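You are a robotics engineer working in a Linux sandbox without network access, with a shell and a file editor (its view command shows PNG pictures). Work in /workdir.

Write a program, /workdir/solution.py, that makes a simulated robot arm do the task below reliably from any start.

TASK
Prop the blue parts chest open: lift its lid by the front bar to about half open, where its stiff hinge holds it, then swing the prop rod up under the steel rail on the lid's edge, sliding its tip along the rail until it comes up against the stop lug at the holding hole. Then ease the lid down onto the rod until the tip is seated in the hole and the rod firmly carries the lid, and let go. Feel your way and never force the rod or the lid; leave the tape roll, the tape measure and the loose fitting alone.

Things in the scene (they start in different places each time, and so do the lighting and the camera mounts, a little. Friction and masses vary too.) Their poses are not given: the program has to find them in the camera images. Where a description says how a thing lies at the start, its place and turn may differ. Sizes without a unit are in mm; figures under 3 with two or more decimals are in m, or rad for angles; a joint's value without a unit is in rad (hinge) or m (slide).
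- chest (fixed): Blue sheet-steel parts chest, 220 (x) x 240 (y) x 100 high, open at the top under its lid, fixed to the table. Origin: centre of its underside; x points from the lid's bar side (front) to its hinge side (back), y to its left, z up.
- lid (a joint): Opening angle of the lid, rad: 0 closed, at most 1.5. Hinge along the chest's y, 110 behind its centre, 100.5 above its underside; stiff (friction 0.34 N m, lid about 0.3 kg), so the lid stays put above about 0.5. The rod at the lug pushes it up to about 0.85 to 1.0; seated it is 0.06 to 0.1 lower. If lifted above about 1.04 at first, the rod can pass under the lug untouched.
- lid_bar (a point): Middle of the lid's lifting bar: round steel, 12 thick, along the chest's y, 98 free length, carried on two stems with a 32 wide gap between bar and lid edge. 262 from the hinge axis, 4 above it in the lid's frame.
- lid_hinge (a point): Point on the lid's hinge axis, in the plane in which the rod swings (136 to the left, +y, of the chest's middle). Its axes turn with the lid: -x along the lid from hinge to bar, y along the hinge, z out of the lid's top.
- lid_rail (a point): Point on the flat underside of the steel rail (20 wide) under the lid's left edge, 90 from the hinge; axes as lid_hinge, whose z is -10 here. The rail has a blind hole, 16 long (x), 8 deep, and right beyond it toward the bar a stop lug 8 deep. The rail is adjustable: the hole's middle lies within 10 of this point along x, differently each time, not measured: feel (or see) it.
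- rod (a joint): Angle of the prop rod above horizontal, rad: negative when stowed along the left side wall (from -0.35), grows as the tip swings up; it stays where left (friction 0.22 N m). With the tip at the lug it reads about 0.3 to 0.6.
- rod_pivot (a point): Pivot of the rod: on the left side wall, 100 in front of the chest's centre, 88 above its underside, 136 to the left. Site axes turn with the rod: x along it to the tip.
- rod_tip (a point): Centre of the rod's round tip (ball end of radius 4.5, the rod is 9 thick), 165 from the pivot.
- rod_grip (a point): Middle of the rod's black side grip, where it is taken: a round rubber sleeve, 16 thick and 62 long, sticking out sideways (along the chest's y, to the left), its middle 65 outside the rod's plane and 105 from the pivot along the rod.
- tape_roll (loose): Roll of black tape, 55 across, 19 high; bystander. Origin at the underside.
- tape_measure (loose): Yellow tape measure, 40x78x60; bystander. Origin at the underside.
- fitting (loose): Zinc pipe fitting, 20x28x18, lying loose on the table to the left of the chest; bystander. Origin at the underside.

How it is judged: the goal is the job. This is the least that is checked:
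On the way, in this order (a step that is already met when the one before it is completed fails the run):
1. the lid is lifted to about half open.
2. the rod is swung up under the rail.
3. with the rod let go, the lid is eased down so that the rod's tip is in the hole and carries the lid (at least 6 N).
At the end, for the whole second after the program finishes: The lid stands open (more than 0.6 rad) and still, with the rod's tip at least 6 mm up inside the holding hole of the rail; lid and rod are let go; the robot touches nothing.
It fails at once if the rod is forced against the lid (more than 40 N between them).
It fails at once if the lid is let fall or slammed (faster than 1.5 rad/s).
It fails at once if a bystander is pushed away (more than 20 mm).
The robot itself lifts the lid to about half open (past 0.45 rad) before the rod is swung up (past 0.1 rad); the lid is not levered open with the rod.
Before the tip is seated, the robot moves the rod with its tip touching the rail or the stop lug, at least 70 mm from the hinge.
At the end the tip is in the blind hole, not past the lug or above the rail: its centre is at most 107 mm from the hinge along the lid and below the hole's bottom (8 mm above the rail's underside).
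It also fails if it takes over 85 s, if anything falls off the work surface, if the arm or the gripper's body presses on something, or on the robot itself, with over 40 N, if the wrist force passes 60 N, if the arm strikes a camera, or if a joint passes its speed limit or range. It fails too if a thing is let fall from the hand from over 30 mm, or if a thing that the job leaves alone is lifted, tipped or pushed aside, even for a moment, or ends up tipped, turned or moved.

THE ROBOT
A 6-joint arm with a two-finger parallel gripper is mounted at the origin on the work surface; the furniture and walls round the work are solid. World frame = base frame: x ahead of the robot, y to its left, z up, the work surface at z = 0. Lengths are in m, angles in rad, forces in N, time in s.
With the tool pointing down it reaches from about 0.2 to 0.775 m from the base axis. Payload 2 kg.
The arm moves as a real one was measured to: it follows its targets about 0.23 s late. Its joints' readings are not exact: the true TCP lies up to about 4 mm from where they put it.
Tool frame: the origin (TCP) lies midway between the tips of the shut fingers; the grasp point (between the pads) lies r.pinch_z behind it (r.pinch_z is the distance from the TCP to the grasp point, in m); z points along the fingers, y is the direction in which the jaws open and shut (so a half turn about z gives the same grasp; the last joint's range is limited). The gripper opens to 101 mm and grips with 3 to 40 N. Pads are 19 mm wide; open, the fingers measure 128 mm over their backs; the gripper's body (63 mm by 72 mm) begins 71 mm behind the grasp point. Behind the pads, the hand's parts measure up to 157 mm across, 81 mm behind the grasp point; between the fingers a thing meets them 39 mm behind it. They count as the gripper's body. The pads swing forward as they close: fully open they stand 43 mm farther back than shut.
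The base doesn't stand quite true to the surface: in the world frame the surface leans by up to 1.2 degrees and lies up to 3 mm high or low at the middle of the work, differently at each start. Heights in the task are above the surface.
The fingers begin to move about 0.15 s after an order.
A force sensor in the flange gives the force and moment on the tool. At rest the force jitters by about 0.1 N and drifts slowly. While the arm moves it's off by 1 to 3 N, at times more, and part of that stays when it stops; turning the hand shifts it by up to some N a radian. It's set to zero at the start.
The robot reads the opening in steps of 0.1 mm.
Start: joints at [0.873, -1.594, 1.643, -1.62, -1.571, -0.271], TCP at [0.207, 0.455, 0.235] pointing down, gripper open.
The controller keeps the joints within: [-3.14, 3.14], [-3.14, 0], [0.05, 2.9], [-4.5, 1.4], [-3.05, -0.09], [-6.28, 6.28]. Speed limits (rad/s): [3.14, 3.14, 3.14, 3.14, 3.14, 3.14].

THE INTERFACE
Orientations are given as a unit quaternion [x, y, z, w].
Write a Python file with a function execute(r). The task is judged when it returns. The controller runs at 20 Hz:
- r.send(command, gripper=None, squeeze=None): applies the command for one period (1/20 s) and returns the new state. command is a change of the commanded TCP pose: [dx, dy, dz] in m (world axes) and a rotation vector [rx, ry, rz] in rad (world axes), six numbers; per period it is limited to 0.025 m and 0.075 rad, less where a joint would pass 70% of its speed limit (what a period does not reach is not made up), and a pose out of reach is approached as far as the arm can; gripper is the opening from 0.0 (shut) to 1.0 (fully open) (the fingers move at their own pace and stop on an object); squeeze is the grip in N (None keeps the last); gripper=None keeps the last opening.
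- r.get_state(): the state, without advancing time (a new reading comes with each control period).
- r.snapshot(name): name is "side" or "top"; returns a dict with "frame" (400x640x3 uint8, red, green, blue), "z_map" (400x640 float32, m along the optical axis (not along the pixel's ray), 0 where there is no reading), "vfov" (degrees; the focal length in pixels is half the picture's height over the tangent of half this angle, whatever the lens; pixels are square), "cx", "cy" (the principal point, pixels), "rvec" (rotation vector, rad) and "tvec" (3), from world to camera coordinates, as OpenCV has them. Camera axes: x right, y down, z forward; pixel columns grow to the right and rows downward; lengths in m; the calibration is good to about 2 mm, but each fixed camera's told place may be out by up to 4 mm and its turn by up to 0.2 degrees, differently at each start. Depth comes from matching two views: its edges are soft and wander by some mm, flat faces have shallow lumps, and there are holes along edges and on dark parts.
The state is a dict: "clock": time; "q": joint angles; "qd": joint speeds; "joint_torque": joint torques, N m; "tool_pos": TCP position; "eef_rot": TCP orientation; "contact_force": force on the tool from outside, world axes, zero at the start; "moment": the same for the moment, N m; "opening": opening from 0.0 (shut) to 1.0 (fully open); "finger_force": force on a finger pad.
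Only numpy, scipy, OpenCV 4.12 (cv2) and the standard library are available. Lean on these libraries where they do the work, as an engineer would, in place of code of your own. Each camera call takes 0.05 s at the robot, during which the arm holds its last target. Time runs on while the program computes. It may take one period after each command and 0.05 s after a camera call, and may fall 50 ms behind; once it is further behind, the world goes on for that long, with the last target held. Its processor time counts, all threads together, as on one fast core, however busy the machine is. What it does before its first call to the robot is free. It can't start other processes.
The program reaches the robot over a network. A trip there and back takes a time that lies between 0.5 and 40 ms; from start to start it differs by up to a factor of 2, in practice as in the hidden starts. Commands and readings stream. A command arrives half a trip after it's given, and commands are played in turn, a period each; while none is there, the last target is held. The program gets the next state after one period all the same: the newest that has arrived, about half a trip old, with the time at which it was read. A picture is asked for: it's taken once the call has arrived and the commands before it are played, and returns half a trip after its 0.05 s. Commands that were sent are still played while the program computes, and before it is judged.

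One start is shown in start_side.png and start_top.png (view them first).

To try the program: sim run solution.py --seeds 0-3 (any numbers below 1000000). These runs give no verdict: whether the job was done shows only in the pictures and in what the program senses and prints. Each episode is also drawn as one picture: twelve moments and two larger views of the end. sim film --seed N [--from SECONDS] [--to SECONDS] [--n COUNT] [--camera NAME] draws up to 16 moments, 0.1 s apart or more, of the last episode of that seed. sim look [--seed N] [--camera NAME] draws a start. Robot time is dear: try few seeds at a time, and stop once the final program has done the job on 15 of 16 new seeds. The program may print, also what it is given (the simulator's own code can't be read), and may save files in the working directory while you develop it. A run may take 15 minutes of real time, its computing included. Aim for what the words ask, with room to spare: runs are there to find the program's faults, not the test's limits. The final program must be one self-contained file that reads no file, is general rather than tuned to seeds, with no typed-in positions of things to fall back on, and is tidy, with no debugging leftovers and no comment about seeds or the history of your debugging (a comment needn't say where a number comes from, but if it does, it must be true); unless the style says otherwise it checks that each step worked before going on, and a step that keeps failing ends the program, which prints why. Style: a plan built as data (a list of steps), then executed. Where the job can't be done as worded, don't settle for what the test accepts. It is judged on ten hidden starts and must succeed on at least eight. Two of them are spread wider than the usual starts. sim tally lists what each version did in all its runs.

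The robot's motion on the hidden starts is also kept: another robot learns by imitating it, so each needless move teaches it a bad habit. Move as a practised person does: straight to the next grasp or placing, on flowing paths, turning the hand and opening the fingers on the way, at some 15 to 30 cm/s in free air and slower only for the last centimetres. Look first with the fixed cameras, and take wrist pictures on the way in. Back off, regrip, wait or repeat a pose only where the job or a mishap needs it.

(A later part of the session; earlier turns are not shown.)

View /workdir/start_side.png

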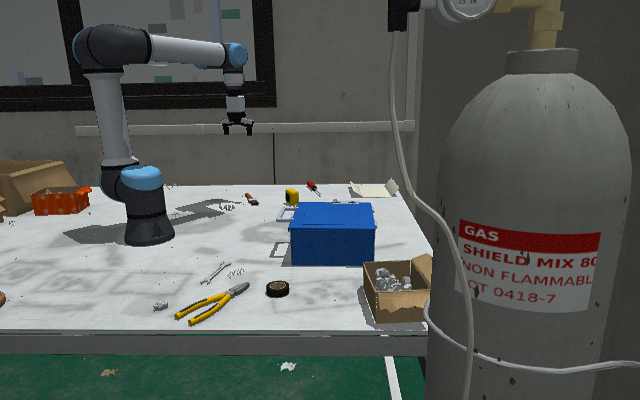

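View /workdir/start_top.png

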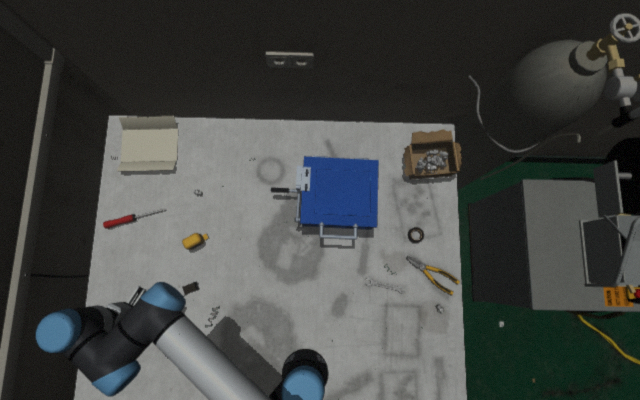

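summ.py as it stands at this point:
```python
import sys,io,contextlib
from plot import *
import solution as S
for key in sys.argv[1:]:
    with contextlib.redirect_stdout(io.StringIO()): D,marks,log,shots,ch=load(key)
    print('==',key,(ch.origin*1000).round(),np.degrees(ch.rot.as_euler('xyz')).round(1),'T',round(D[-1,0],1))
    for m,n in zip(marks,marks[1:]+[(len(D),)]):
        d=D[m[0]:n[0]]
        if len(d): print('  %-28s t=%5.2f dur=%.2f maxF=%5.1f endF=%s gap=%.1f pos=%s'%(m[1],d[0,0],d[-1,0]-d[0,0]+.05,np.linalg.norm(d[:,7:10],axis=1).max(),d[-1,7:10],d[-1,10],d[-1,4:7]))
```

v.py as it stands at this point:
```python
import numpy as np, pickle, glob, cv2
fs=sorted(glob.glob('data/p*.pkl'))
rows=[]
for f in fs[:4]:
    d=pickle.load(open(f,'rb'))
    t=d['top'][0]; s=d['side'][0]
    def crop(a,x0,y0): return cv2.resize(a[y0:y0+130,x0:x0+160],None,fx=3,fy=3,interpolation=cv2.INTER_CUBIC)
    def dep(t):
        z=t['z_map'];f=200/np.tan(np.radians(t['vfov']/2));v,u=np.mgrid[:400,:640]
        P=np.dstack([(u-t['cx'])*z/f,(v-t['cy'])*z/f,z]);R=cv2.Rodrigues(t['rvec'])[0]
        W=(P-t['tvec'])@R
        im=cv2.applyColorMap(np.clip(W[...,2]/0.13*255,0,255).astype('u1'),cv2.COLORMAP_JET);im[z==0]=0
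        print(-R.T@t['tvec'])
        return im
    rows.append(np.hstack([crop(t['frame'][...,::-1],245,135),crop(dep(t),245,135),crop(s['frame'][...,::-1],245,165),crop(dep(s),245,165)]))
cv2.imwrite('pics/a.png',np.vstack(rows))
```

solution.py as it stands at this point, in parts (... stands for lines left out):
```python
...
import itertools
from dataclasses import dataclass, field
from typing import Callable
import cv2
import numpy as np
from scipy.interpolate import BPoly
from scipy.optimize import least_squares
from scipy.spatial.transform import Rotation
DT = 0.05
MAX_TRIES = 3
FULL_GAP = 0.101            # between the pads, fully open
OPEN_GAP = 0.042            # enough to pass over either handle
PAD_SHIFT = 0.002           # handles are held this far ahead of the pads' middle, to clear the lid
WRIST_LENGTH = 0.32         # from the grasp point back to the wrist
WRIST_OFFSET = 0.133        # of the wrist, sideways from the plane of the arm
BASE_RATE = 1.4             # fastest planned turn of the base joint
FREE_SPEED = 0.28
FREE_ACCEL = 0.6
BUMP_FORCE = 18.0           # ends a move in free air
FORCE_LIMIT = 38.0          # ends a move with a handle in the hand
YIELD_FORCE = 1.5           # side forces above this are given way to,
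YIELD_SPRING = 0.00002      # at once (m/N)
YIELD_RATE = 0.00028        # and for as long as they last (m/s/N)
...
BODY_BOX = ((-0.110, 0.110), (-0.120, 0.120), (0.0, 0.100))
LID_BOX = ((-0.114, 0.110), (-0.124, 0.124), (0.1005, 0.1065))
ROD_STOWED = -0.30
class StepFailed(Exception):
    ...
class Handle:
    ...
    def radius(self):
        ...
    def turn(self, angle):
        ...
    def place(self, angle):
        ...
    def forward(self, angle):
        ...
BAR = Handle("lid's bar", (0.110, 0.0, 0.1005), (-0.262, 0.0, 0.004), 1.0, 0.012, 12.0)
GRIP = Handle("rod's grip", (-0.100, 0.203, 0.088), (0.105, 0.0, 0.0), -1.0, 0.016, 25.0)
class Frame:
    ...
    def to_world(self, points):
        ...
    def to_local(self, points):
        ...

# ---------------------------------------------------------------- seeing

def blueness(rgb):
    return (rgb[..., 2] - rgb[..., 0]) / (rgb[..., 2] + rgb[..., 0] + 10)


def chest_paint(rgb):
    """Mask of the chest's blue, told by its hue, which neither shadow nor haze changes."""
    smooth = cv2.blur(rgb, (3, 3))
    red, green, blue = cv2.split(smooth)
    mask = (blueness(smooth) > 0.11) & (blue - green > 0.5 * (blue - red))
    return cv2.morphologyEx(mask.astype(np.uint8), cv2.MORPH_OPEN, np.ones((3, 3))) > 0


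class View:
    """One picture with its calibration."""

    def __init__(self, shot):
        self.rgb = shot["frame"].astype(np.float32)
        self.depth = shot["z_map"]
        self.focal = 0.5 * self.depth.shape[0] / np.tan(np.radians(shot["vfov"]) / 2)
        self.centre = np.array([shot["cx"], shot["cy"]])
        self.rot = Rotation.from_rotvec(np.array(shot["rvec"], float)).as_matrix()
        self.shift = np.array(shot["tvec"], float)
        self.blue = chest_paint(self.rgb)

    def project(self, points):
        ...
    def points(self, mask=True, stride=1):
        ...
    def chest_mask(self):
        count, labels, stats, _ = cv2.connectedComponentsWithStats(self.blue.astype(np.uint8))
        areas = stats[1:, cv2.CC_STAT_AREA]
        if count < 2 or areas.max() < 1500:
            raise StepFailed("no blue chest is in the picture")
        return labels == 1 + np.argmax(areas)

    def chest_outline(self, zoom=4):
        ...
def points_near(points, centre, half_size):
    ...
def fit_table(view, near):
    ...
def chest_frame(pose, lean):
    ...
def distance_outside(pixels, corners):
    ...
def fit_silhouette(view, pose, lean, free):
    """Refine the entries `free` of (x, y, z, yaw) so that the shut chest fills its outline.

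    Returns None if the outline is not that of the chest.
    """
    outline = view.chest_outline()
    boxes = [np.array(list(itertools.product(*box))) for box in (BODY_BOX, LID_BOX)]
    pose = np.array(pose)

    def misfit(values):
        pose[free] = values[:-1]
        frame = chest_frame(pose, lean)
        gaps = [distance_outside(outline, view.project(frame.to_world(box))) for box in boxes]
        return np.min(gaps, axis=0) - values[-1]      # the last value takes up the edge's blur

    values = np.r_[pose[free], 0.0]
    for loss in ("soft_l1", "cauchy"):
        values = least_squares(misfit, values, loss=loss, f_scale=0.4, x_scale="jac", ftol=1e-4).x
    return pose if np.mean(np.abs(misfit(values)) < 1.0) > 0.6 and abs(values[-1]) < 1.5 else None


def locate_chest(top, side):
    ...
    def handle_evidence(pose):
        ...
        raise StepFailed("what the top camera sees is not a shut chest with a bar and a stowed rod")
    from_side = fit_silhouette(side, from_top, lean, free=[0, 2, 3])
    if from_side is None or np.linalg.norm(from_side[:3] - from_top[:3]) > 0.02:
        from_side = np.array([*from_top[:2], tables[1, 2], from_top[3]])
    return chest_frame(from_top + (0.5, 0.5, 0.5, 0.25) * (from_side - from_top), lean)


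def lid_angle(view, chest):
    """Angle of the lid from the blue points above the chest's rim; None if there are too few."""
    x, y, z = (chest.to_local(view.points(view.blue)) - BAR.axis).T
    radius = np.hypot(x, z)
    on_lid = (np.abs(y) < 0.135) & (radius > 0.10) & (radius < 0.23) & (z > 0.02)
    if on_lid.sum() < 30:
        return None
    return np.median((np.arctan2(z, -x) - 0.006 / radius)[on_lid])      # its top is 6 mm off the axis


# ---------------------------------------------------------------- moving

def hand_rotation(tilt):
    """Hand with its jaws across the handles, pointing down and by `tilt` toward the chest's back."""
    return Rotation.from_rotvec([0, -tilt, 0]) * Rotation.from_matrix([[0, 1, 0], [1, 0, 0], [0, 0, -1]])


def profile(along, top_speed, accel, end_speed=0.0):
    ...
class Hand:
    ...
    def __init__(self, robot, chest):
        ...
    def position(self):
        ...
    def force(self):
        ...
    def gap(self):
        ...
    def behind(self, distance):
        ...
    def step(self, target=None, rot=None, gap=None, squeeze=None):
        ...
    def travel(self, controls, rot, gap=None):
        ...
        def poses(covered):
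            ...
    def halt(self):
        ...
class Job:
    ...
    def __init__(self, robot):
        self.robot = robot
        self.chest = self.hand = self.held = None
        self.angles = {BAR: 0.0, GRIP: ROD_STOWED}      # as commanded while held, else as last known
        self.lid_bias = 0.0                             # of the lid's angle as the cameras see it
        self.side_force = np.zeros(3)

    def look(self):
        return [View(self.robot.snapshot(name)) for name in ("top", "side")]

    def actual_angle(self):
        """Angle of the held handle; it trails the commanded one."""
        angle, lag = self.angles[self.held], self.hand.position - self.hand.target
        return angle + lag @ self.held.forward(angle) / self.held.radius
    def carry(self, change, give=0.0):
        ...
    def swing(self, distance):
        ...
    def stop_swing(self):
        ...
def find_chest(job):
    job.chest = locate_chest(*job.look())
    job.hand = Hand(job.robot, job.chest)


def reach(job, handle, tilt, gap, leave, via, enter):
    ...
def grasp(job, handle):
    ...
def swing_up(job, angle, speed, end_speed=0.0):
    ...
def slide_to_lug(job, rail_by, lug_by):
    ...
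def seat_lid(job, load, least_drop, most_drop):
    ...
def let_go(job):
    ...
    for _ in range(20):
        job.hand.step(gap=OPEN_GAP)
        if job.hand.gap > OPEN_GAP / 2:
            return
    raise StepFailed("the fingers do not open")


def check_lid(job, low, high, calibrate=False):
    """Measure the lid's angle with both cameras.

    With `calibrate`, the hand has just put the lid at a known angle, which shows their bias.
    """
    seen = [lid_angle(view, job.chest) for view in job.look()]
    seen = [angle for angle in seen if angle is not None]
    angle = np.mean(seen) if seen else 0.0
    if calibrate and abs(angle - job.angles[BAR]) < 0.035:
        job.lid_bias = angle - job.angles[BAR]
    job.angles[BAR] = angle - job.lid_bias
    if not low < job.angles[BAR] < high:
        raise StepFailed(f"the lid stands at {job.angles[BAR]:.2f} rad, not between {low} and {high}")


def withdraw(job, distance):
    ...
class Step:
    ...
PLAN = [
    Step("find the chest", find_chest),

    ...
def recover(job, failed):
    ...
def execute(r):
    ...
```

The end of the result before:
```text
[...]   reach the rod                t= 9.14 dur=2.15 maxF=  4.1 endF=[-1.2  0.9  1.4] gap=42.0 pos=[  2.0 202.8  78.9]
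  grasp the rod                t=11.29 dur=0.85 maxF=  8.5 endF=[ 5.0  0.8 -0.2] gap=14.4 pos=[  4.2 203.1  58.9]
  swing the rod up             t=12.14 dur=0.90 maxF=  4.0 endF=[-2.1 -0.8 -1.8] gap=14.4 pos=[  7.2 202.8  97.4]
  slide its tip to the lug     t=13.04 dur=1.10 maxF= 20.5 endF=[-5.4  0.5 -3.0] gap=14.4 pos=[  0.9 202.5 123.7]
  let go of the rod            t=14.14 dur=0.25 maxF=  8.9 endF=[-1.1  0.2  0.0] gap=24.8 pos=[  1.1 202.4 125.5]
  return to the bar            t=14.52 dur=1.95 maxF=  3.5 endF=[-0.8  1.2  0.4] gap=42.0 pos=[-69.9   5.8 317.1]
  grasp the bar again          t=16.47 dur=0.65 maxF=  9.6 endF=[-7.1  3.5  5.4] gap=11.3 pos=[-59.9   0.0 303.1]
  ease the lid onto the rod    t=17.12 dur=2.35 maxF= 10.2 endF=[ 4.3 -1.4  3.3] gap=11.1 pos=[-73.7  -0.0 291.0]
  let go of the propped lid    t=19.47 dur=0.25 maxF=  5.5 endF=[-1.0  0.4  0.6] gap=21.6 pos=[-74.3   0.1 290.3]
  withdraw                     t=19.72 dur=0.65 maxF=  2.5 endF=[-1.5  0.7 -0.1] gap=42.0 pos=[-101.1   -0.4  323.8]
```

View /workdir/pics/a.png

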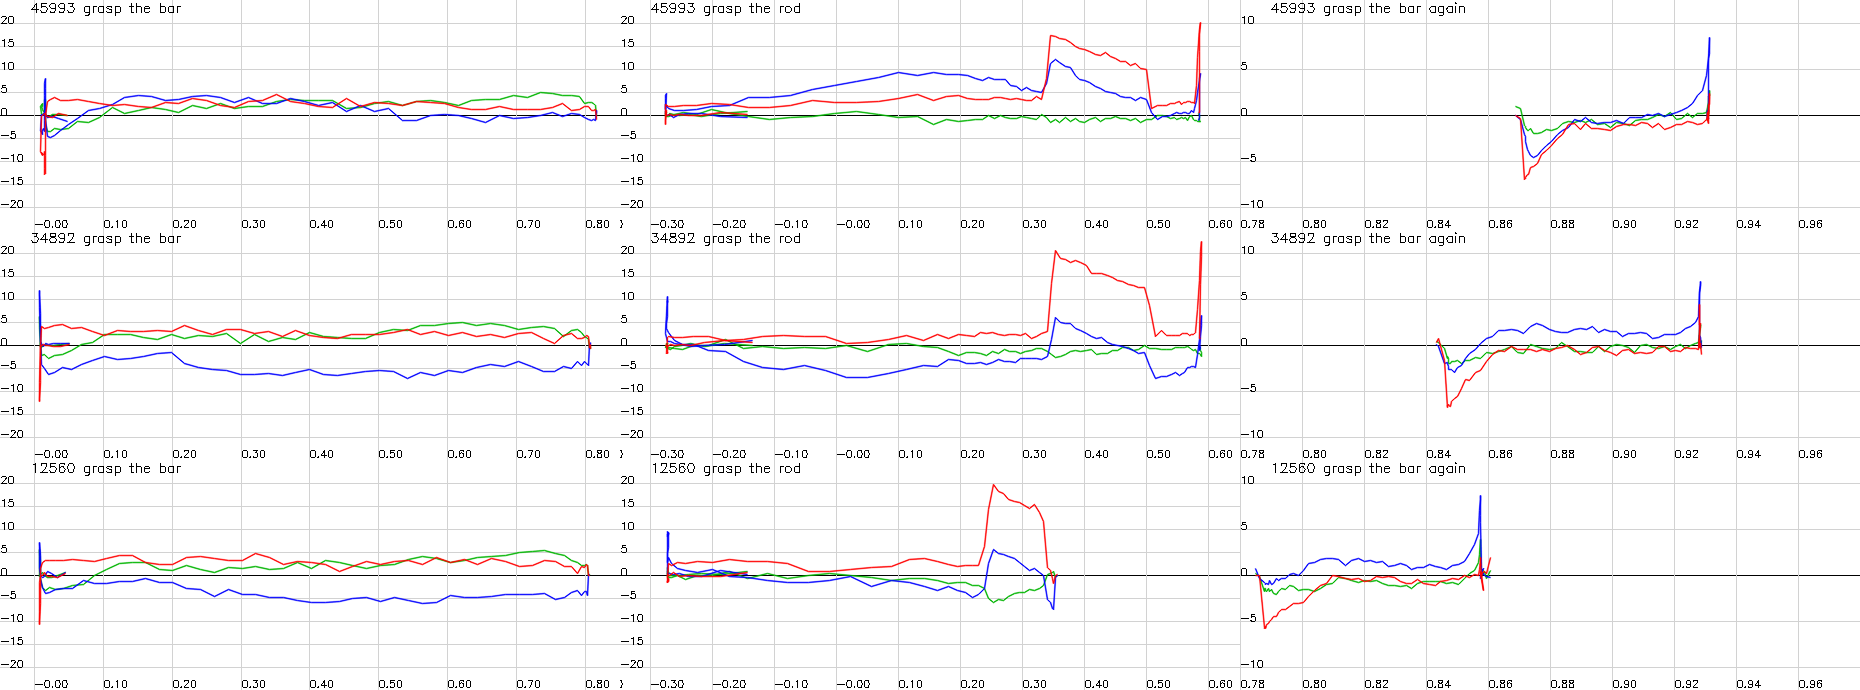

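```bash
cd /workdir; cat > la.py <<'E'
import pickle,glob,sys
from solution import *
np.set_printoptions(precision=3,suppress=True,linewidth=200)
ims=[]
for f in sorted(glob.glob('data/r*.pkl')):
    shots=pickle.load(open(f,'rb'))[3];ch=locate_chest(View(shots[0][2]),View(shots[1][2]));out=[];row=[]
    for n,i,s in shots[-6:]:
        v=View(s);x,y,z=(ch.to_local(v.points(v.blue))-BAR.axis).T;r=np.hypot(x,z);m=(abs(y)<.135)&(r>.1)&(r<.23)&(z>.02)
        out.append('%.3f(%4d)'%(lid_angle(v,ch) or 0,m.sum()))
        im=np.full((300,300,3),255,'u1');k=abs(y)<.135
        for a,b in zip(x[k],z[k]): cv2.circle(im,(int(260+a*1e3),int(260-b*1e3)),0,(200,0,0))
        cv2.line(im,(260,260),(int(260-240*np.cos(.8)),int(260-240*np.sin(.8))),(0,0,255));cv2.putText(im,f[6:-4]+n,(5,290),0,.5,(0,0,0));row.append(im)
    print(f[6:-4].rjust(6),'%5.1f'%np.degrees(ch.rot.as_euler('xyz')[2]),*out);ims.append(np.hstack(row))
    if f[6:-4] in sys.argv: keep=globals().setdefault('K',[]);keep.append(ims[-1])
cv2.imwrite('pics/a.png',np.vstack(K))
E
python3 la.py 12560 487 17389 29101
```

View /workdir/pics/a.png

```text
 12560  19.7 0.790( 397) 0.736( 327) 0.887(1874) 0.826( 509) 0.800(2165) 0.744( 328)
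 15063   7.1 0.785( 259) 0.820( 187) 0.883(1798) 0.913(  83) 0.811(1987) 0.853( 167)
 16762   8.9 0.758( 592) 0.812( 327) 0.897(1682) 0.927(  90) 0.829(1924) 0.871( 202)
 17389  14.7 0.785( 348) 0.773(  40) 0.932(1721) 0.892( 224) 0.866(1942) 0.834(  81)
 29101  -9.1 0.000(  12) 0.814( 579) 0.892(1737) 0.930( 591) 0.824(1921) 0.858( 609)
 34892  14.5 0.771( 213) 0.000(  12) 0.910(1652) 0.888(  95) 0.845(1842) 0.827(  53)
 45993  -0.2 0.782( 350) 0.806( 831) 0.917(1656) 0.933( 695) 0.854(1853) 0.874( 765)
   487 -16.6 0.806( 266) 0.775(1044) 0.924(1796) 0.889(1094) 0.859(2007) 0.825(1048)
  5326 -13.6 0.788( 214) 0.794(1094) 0.939(1596) 0.929(1102) 0.874(1760) 0.866(1055)
  8110  18.0 0.798( 174) 0.775( 136) 0.890(1827) 0.878( 298) 0.820(1982) 0.808( 197)
```

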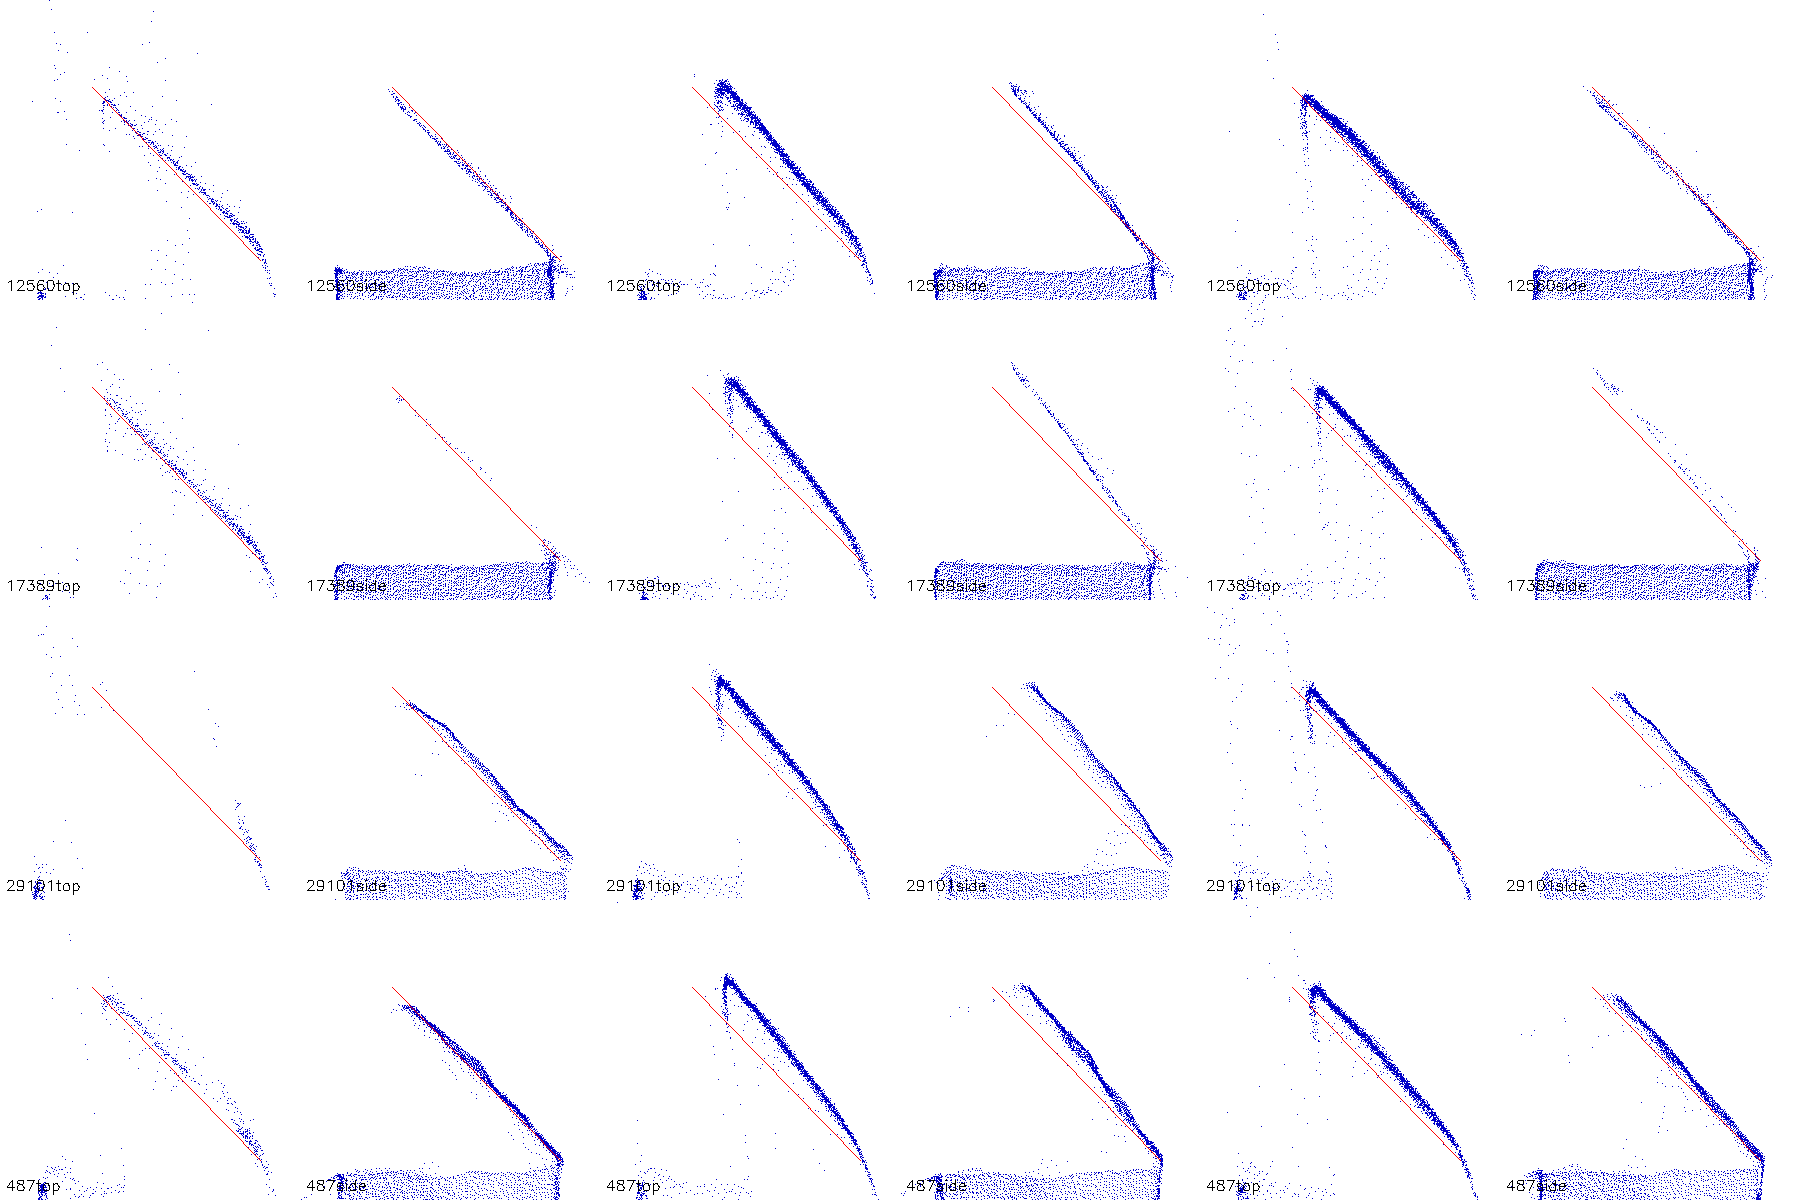

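```bash
cd /workdir; python3 - <<'E'
s=open('solution.py').read()
def rep(a,b):
    global s
    assert s.count(a)==1,a
    s=s.replace(a,b)
a=s.index("def lid_angle");b=s.index("# ---------------------------------------------------------------- moving")
s=s[:a]+'''def lid_angle(view, chest, zoom=3):
    """The angle at which the lid's silhouette best covers the blue above the chest's body.

    Depth is of no use here, as the side camera may see the lid edge-on. A lid that is nowhere
    to be seen above the body counts as shut.
    """
    angles = np.arange(0.3, 1.3, 0.005)
    lid = box_corners(LID_BOX) - BAR.axis
    turns = Rotation.from_rotvec(np.outer(angles, [0, 1, 0])).as_matrix()
    corners = np.vstack([box_corners(BODY_BOX), *(BAR.axis + lid @ turns.transpose(0, 2, 1))])
    pixels = view.project(chest.to_world(corners))
    low = np.maximum(pixels.min(axis=0).astype(int), 0)
    high = pixels.max(axis=0).astype(int) + 2
    crop = cv2.resize(view.rgb[low[1]:high[1], low[0]:high[0]], None, fx=zoom, fy=zoom)
    body, *lids = [cv2.convexHull(np.int32(16 * (zoom * (box - low + 0.5) - 0.5))) for box in pixels.reshape(-1, 8, 2)]
    worth = np.minimum(blueness(crop), 0.3) * has_chest_hue(crop) - 0.12
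    cv2.fillConvexPoly(worth, body, 0.0, shift=4)
    scores = [worth[cv2.fillConvexPoly(np.zeros(worth.shape, np.uint8), hull, 1, shift=4) > 0].sum() for hull in lids]
    return angles[np.argmax(scores)] if max(scores) > 0 else 0.0


'''+s[b:]
rep('''def chest_paint(rgb):
    """Mask of the chest's blue, told by its hue, which neither shadow nor haze changes."""
    smooth = cv2.blur(rgb, (3, 3))
    red, green, blue = cv2.split(smooth)
    mask = (blueness(smooth) > 0.11) & (blue - green > 0.5 * (blue - red))
    return cv2.morphologyEx(mask.astype(np.uint8), cv2.MORPH_OPEN, np.ones((3, 3))) > 0
''','''def has_chest_hue(rgb):
    """Tells the chest's blue from the robot's, in shadow and through haze alike."""
    return rgb[..., 2] - rgb[..., 1] > 0.5 * (rgb[..., 2] - rgb[..., 0])


def box_corners(box):
    return np.array(list(itertools.product(*box)))
''')
rep("        self.blue = chest_paint(self.rgb)\n","")
rep('''        count, labels, stats, _ = cv2.connectedComponentsWithStats(self.blue.astype(np.uint8))
''','''        smooth = cv2.blur(self.rgb, (3, 3))
        paint = np.uint8((blueness(smooth) > 0.11) & has_chest_hue(smooth))
        paint = cv2.morphologyEx(paint, cv2.MORPH_OPEN, np.ones((3, 3)))
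        count, labels, stats, _ = cv2.connectedComponentsWithStats(paint)
''')
rep("[np.array(list(itertools.product(*box))) for box in (BODY_BOX, LID_BOX)]","[box_corners(BODY_BOX), box_corners(LID_BOX)]")
open('solution.py','w').write(s)
E
cat > la.py <<'E'
import pickle,glob,sys,time
import solution as S
from solution import *
src=open('solution.py').read();src=src[src.index('def lid_angle'):src.index('# ---------------------------------------------------------------- moving')].replace("return angles[np.argmax(scores)] if max(scores) > 0 else 0.0","return angles[np.argmax(scores)],max(scores),worth,lids[np.argmax(scores)],crop").replace('def lid_angle','def dbg')
exec(src);ims=[]
for f in sorted(glob.glob('data/r*.pkl')):
    shots=pickle.load(open(f,'rb'))[3];ch=locate_chest(View(shots[0][2]),View(shots[1][2]));out=[]
    sd=[s for n,i,s in shots if n=='side']
    for j,s in enumerate([sd[0]]+sd[-3:]):
        t=time.process_time();a,sc,w,h,c=dbg(View(s),ch);t=time.process_time()-t
        out.append('%.3f(%4d)'%(a,sc))
        if j in(1,2):
            c=c[...,::-1].astype('u1');cv2.polylines(c,[h],True,(0,0,255),shift=4);ims.append(cv2.resize(c,(360,380)))
    print(f[6:-4].rjust(6),'%5.1f'%np.degrees(ch.rot.as_euler('xyz')[2]),*out,'%.3f s'%t)
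ims=ims[:20]
cv2.imwrite('pics/a.png',np.vstack([np.hstack(ims[i:i+5]) for i in range(0,20,5)]))
E
OMP_NUM_THREADS=1 python3 la.py
```

View /workdir/pics/a.png

```text
 12560  19.7 0.600(-164) 0.775( 853) 0.865(1353) 0.780( 904) 0.034 s
 15063   7.1 1.000( -84) 0.825( 663) 0.920( 437) 0.850( 606) 0.025 s
 16762   8.9 0.995( -64) 0.810(1039) 0.945( 465) 0.880( 733) 0.030 s
 17389  14.7 0.810(-125) 0.790( 410) 0.930( 861) 0.870( 530) 0.032 s
 29101  -9.1 1.295(-913) 0.795(1770) 0.920(1740) 0.850(1765) 0.026 s
 34892  14.5 0.745( -78) 0.810( 119) 0.930( 301) 0.865( 196) 0.030 s
 45993  -0.2 1.295(-607) 0.805(2076) 0.935(1827) 0.870(1967) 0.027 s
   487 -16.6 0.300(-1186) 0.780(2703) 0.905(2767) 0.835(2739) 0.027 s
  5326 -13.6 0.300(-1052) 0.790(2736) 0.925(2750) 0.860(2758) 0.027 s
  8110  18.0 0.650( -47) 0.805( 910) 0.910(1381) 0.840(1048) 0.027 s
```

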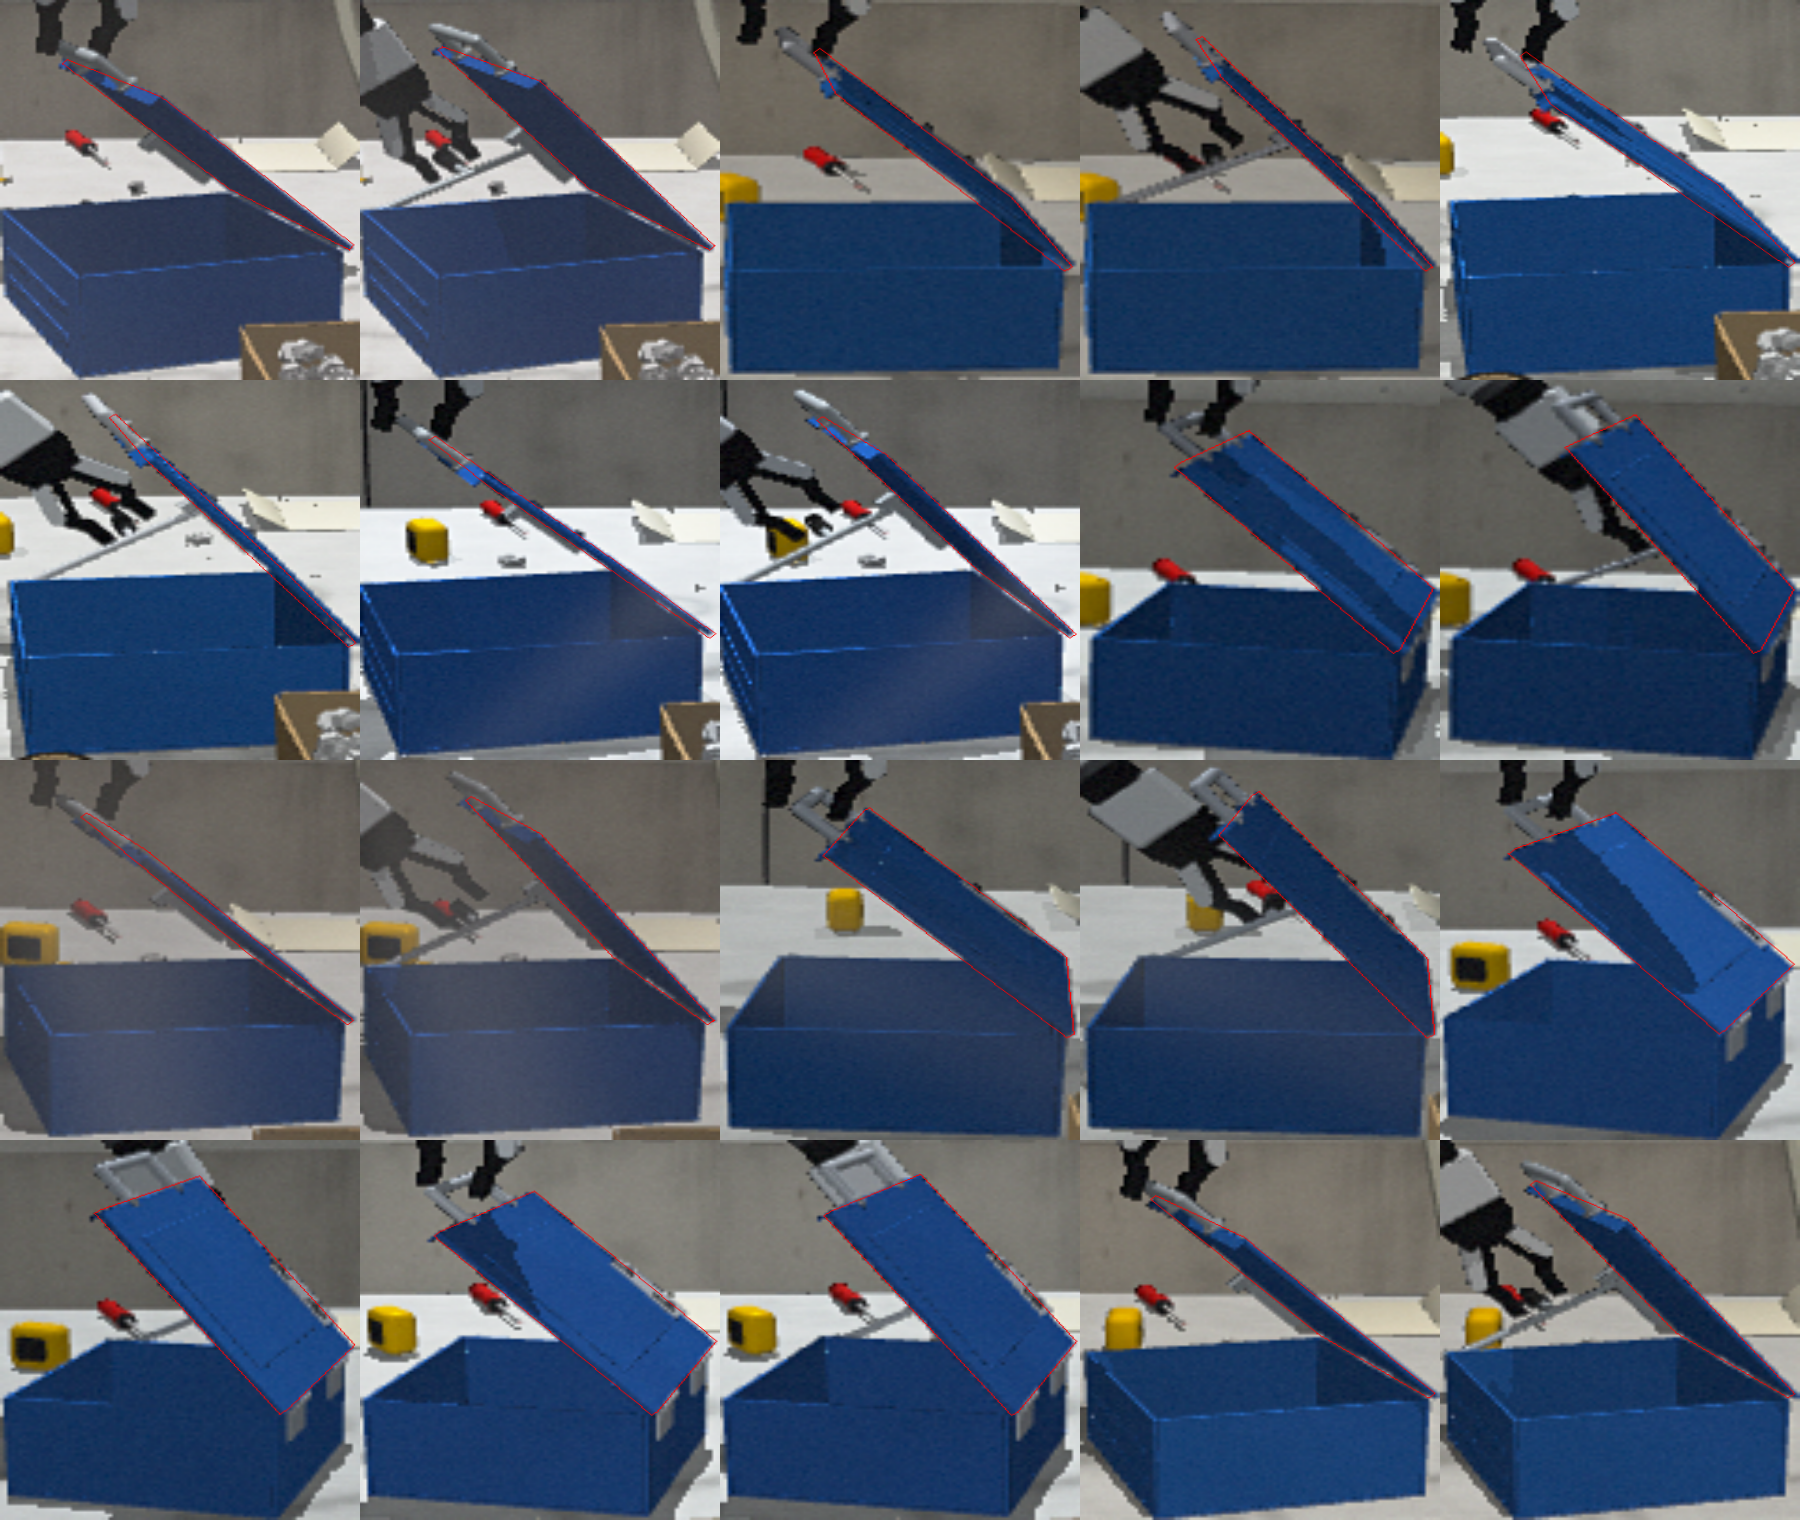

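```bash
cd /workdir; python3 - <<'E'
s=open('solution.py').read()
def rep(a,b):
    global s
    assert s.count(a)==1,a
    s=s.replace(a,b)
a=s.index("def lid_angle");b=s.index("# ---------------------------------------------------------------- moving")
s=s[:a]+'''def lid_angle(view, chest, zoom=3):
    """The angle at which the lid's silhouette best covers the blue outside that of the shut chest.

    This goes by colour alone, as the camera may see the lid edge-on. If no angle stands out,
    the lid is shut.
    """
    angles = np.arange(0.3, 1.3, 0.005)
    turns = Rotation.from_rotvec(np.outer(-angles, [0, 1, 0])).as_matrix()
    raised = BAR.axis + (box_corners(LID_BOX) - BAR.axis) @ turns
    pixels = view.project(chest.to_world(np.vstack([box_corners(BODY_BOX), box_corners(LID_BOX), *raised])))
    low, high = np.maximum(pixels.min(axis=0).astype(int), 0), pixels.max(axis=0).astype(int) + 2
    crop = cv2.resize(view.rgb[low[1]:high[1], low[0]:high[0]], None, fx=zoom, fy=zoom)
    pixels = zoom * (pixels - low + 0.5) - 0.5

    def silhouette(corners):
        blank = np.zeros(crop.shape[:2], np.uint8)
        return cv2.fillConvexPoly(blank, cv2.convexHull(np.int32(16 * corners)), 1, shift=4) > 0

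    blue = np.clip((blueness(crop) - np.percentile(blueness(crop), 25)) / 0.2, 0, 1) * has_chest_hue(crop)
    worth = (blue - 0.4) * ~silhouette(pixels[:16])
    scores = [worth[silhouette(corners)].sum() for corners in pixels[16:].reshape(-1, 8, 2)]
    return angles[np.argmax(scores)] if max(scores) > 0 else 0.0


'''+s[b:]
a=s.index("def check_lid");b=s.index("    job.angles[BAR] = angle - job.lid_bias")
s=s[:a]+'''def check_lid(job, low, high, calibrate=False):
    """Measure the lid's angle with the side camera.

    With `calibrate`, the hand has just put the lid at a known angle, which shows the camera's bias.
    """
    angle = lid_angle(job.look("side"), job.chest)
    if calibrate and abs(angle - job.angles[BAR]) < 0.05:
        job.lid_bias = angle - job.angles[BAR]
'''+s[b:]
rep('''    def look(self):
        return [View(self.robot.snapshot(name)) for name in ("top", "side")]''','''    def look(self, camera):
        return View(self.robot.snapshot(camera))''')
rep("locate_chest(*job.look())",'locate_chest(job.look("top"), job.look("side"))')
rep("as the cameras see it","as the camera sees it")
open('solution.py','w').write(s)
E
cat > la.py <<'E'
import pickle,glob,sys,time
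from solution import *
src=open('solution.py').read();src=src[src.index('def lid_angle'):src.index('# ---------------------------------------------------------------- moving')].replace("return angles[np.argmax(scores)] if max(scores) > 0 else 0.0","return angles[np.argmax(scores)],max(scores)").replace('def lid_angle','def dbg')
exec(src)
for f in sorted(glob.glob('data/r*.pkl')):
    shots=pickle.load(open(f,'rb'))[3];ch=locate_chest(View(shots[0][2]),View(shots[1][2]));out=[]
    sd=[s for n,i,s in shots if n=='side']
    for haze in(0,.3):
      for j,s in enumerate([sd[0]]+sd[-3:]):
        v=View(s);v.rgb=(v.rgb*(1-haze)+haze*np.array([150,143,140],'f4'))
        t=time.process_time();a,sc=dbg(v,ch);t=time.process_time()-t
        out.append('%.3f(%5d)'%(a,sc))
      out.append('|')
    print(f[6:-4].rjust(6),'%5.1f'%np.degrees(ch.rot.as_euler('xyz')[2]),*out,'%.3f s'%t)
E
OMP_NUM_THREADS=1 python3 la.py
```

```text
 12560  19.7 0.600( -598) 0.780( 4181) 0.870( 6027) 0.785( 4327) | 0.600( -567) 0.780( 2403) 0.870( 3569) 0.785( 2562) | 0.035 s
 15063   7.1 1.000( -409) 0.825( 2212) 0.915( 1477) 0.845( 2042) | 1.000( -413) 0.825( 2122) 0.915( 1405) 0.845( 1938) | 0.022 s
 16762   8.9 0.995( -490) 0.805( 3247) 0.945( 1418) 0.880( 2278) | 0.995( -479) 0.805( 3151) 0.945( 1366) 0.880( 2222) | 0.032 s
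 17389  14.7 0.810( -664) 0.790( 1133) 0.930( 2925) 0.870( 1698) | 0.810( -621) 0.790( 1075) 0.930( 2633) 0.870( 1596) | 0.033 s
 29101  -9.1 0.300(-2711) 0.795( 5804) 0.920( 5720) 0.850( 5790) | 0.300(-2694) 0.795( 5630) 0.920( 5562) 0.850( 5630) | 0.022 s
 34892  14.5 0.745( -349) 0.815( 1229) 0.930( 2922) 0.865( 2049) | 0.745( -386) 0.810(  582) 0.930( 1071) 0.865(  834) | 0.026 s
 45993  -0.2 1.295(-2024) 0.805( 6869) 0.925( 6000) 0.870( 6535) | 1.295(-2035) 0.805( 6606) 0.935( 5691) 0.870( 6280) | 0.028 s
   487 -16.6 0.300(-3408) 0.780( 8801) 0.905( 9025) 0.835( 8908) | 0.300(-3356) 0.780( 8585) 0.905( 8852) 0.835( 8736) | 0.025 s
  5326 -13.6 0.300(-3079) 0.790( 8855) 0.925( 8962) 0.860( 8951) | 0.300(-3095) 0.790( 8708) 0.925( 8796) 0.860( 8806) | 0.026 s
  8110  18.0 0.655( -434) 0.805( 3027) 0.910( 4656) 0.840( 3541) | 0.655( -451) 0.805( 2933) 0.910( 4530) 0.840( 3417) | 0.032 s
```

```bash
cd /workdir; sed -i 's/; job.angles\[BAR\] = 0.10 .*//' fault.py; cat solution.py fault.py wrap.py > devf.py; sim run devf.py --seeds 215 | tee out.txt; K=$(grep ' key ' out.txt | awk '{print $2}'); python3 summ.py $K
```

```text
seed 215: ran (35.75 s)
  peaks (forces smoothed over 0.04 s; joint_speed as a share of its limit): {'wrist_N': 18.22, 'joint_speed': 0.54}
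  printed:
    see that the lid stays up lid 0.800 rod -0.300
    slide its tip to the lug lid 0.800 rod 0.449
    see that the rod raised the lid lid 0.895 rod 0.449
    Step 'ease the lid onto the rod' failed: the rod's tip stands on the rail, not in the hole.
    slide its tip to the lug lid 0.866 rod 0.459
    see that the rod raised the lid lid 0.885 rod 0.459
    Step 'ease the lid onto the rod' failed: the rod's tip stands on the rail, not in the hole.
    slide its tip to the lug lid 0.865 rod 0.471
    see that the rod raised the lid lid 0.885 rod 0.471
    Step 'ease the lid onto the rod' failed: the rod's tip stands on the rail, not in the hole.
    Giving up after 3 tries.
    key 34892
seed 215 drawn, picture: /workdir/pics/film_17_215.png
1 run
== 34892 [593.0 -77.0   3.0] [-0.1  1.0 14.5] T 34.4
  reach the bar                t= 0.17 dur=2.90 maxF=  4.3 endF=[-2.0 -0.2  0.0] gap=35.0 pos=[-163.2    4.6  123.3]
  grasp the bar                t= 3.07 dur=0.60 maxF= 17.6 endF=[-12.1   5.6  11.5] gap=11.3 pos=[-153.1   -0.0  106.6]
  lift the lid half open       t= 3.67 dur=2.50 maxF= 18.7 endF=[ 0.6  2.7 -4.6] gap=11.1 pos=[-69.9   1.4 289.4]
  let go of the lifted lid     t= 6.17 dur=0.30 maxF=  5.1 endF=[-1.9 -0.5 -0.0] gap=26.8 pos=[-67.8   1.2 292.0]
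  reach the rod                t= 6.53 dur=2.15 maxF=  4.2 endF=[-0.8 -0.8  1.4] gap=42.0 pos=[  2.1 202.9  80.0]
  grasp the rod                t= 8.68 dur=0.70 maxF=  8.8 endF=[ 7.1  0.4 -0.8] gap=13.9 pos=[  2.3 203.1  59.3]
  swing the rod up             t= 9.38 dur=0.90 maxF=  8.9 endF=[-8.7 -1.4 -1.3] gap=13.7 pos=[  5.3 202.8  96.7]
  slide its tip to the lug     t=10.28 dur=1.65 maxF= 20.1 endF=[  4.3  -1.8 -12.7] gap=13.7 pos=[ -5.6 202.7 132.4]
  let go of the rod            t=11.93 dur=0.25 maxF= 12.1 endF=[-1.4  0.0 -0.6] gap=23.1 pos=[ -5.5 202.6 134.4]
  return to the bar            t=12.25 dur=1.95 maxF=  5.2 endF=[-2.5 -0.4 -1.6] gap=42.0 pos=[-62.3   6.1 323.8]
  grasp the bar again          t=14.20 dur=0.65 maxF=  7.5 endF=[-6.3  1.5  3.8] gap=11.3 pos=[-52.0   0.0 309.4]
  ease the lid onto the rod    t=14.85 dur=2.45 maxF=  8.2 endF=[-1.7 -1.6 -0.6] gap=42.0 pos=[-71.6  -0.3 325.7]
  reach the rod                t=17.30 dur=2.15 maxF=  5.6 endF=[-1.2 -0.5 -1.1] gap=42.0 pos=[ -3.6 202.9 157.0]
  grasp the rod                t=19.45 dur=0.90 maxF=  9.0 endF=[7.1 0.4 1.2] gap=13.9 pos=[  1.8 202.9 135.6]
  slide its tip to the lug     t=20.35 dur=0.45 maxF= 12.5 endF=[  7.2  -2.0 -10.0] gap=13.9 pos=[  1.5 202.8 136.3]
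  let go of the rod            t=20.80 dur=0.25 maxF= 12.5 endF=[-1.8 -0.5  0.3] gap=23.1 pos=[  1.2 202.9 136.1]
  return to the bar            t=21.12 dur=1.95 maxF=  4.7 endF=[-1.4 -1.2 -0.7] gap=42.0 pos=[-63.8   6.2 322.2]
  grasp the bar again          t=23.07 dur=0.65 maxF=  7.3 endF=[-5.3  1.7  4.7] gap=11.3 pos=[-53.9   0.0 308.0]
  ease the lid onto the rod    t=23.72 dur=2.15 maxF=  7.7 endF=[-1.2 -0.4 -0.3] gap=42.0 pos=[-71.9  -0.2 325.6]
  reach the rod                t=25.87 dur=2.15 maxF=  4.3 endF=[-2.1 -0.5 -1.1] gap=42.0 pos=[ -4.1 202.9 158.0]
  grasp the rod                t=28.02 dur=0.95 maxF=  9.7 endF=[ 6.4 -0.3  0.1] gap=13.6 pos=[  2.0 202.9 136.6]
  slide its tip to the lug     t=28.97 dur=0.45 maxF= 10.8 endF=[ 6.8 -1.3 -8.3] gap=13.6 pos=[  1.7 202.8 137.2]
  let go of the rod            t=29.42 dur=0.25 maxF= 13.0 endF=[-1.3 -0.4 -0.2] gap=22.8 pos=[  1.4 202.9 137.1]
  return to the bar            t=29.73 dur=1.95 maxF=  4.9 endF=[-0.2 -0.3 -0.5] gap=42.0 pos=[-63.8   6.2 322.1]
  grasp the bar again          t=31.68 dur=0.65 maxF=  7.4 endF=[-5.9  1.8  4.1] gap=11.3 pos=[-53.9   0.0 307.9]
  ease the lid onto the rod    t=32.33 dur=2.15 maxF=  7.6 endF=[-3.3 -1.3 -2.1] gap=42.0 pos=[-72.5  -0.2 325.0]
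```

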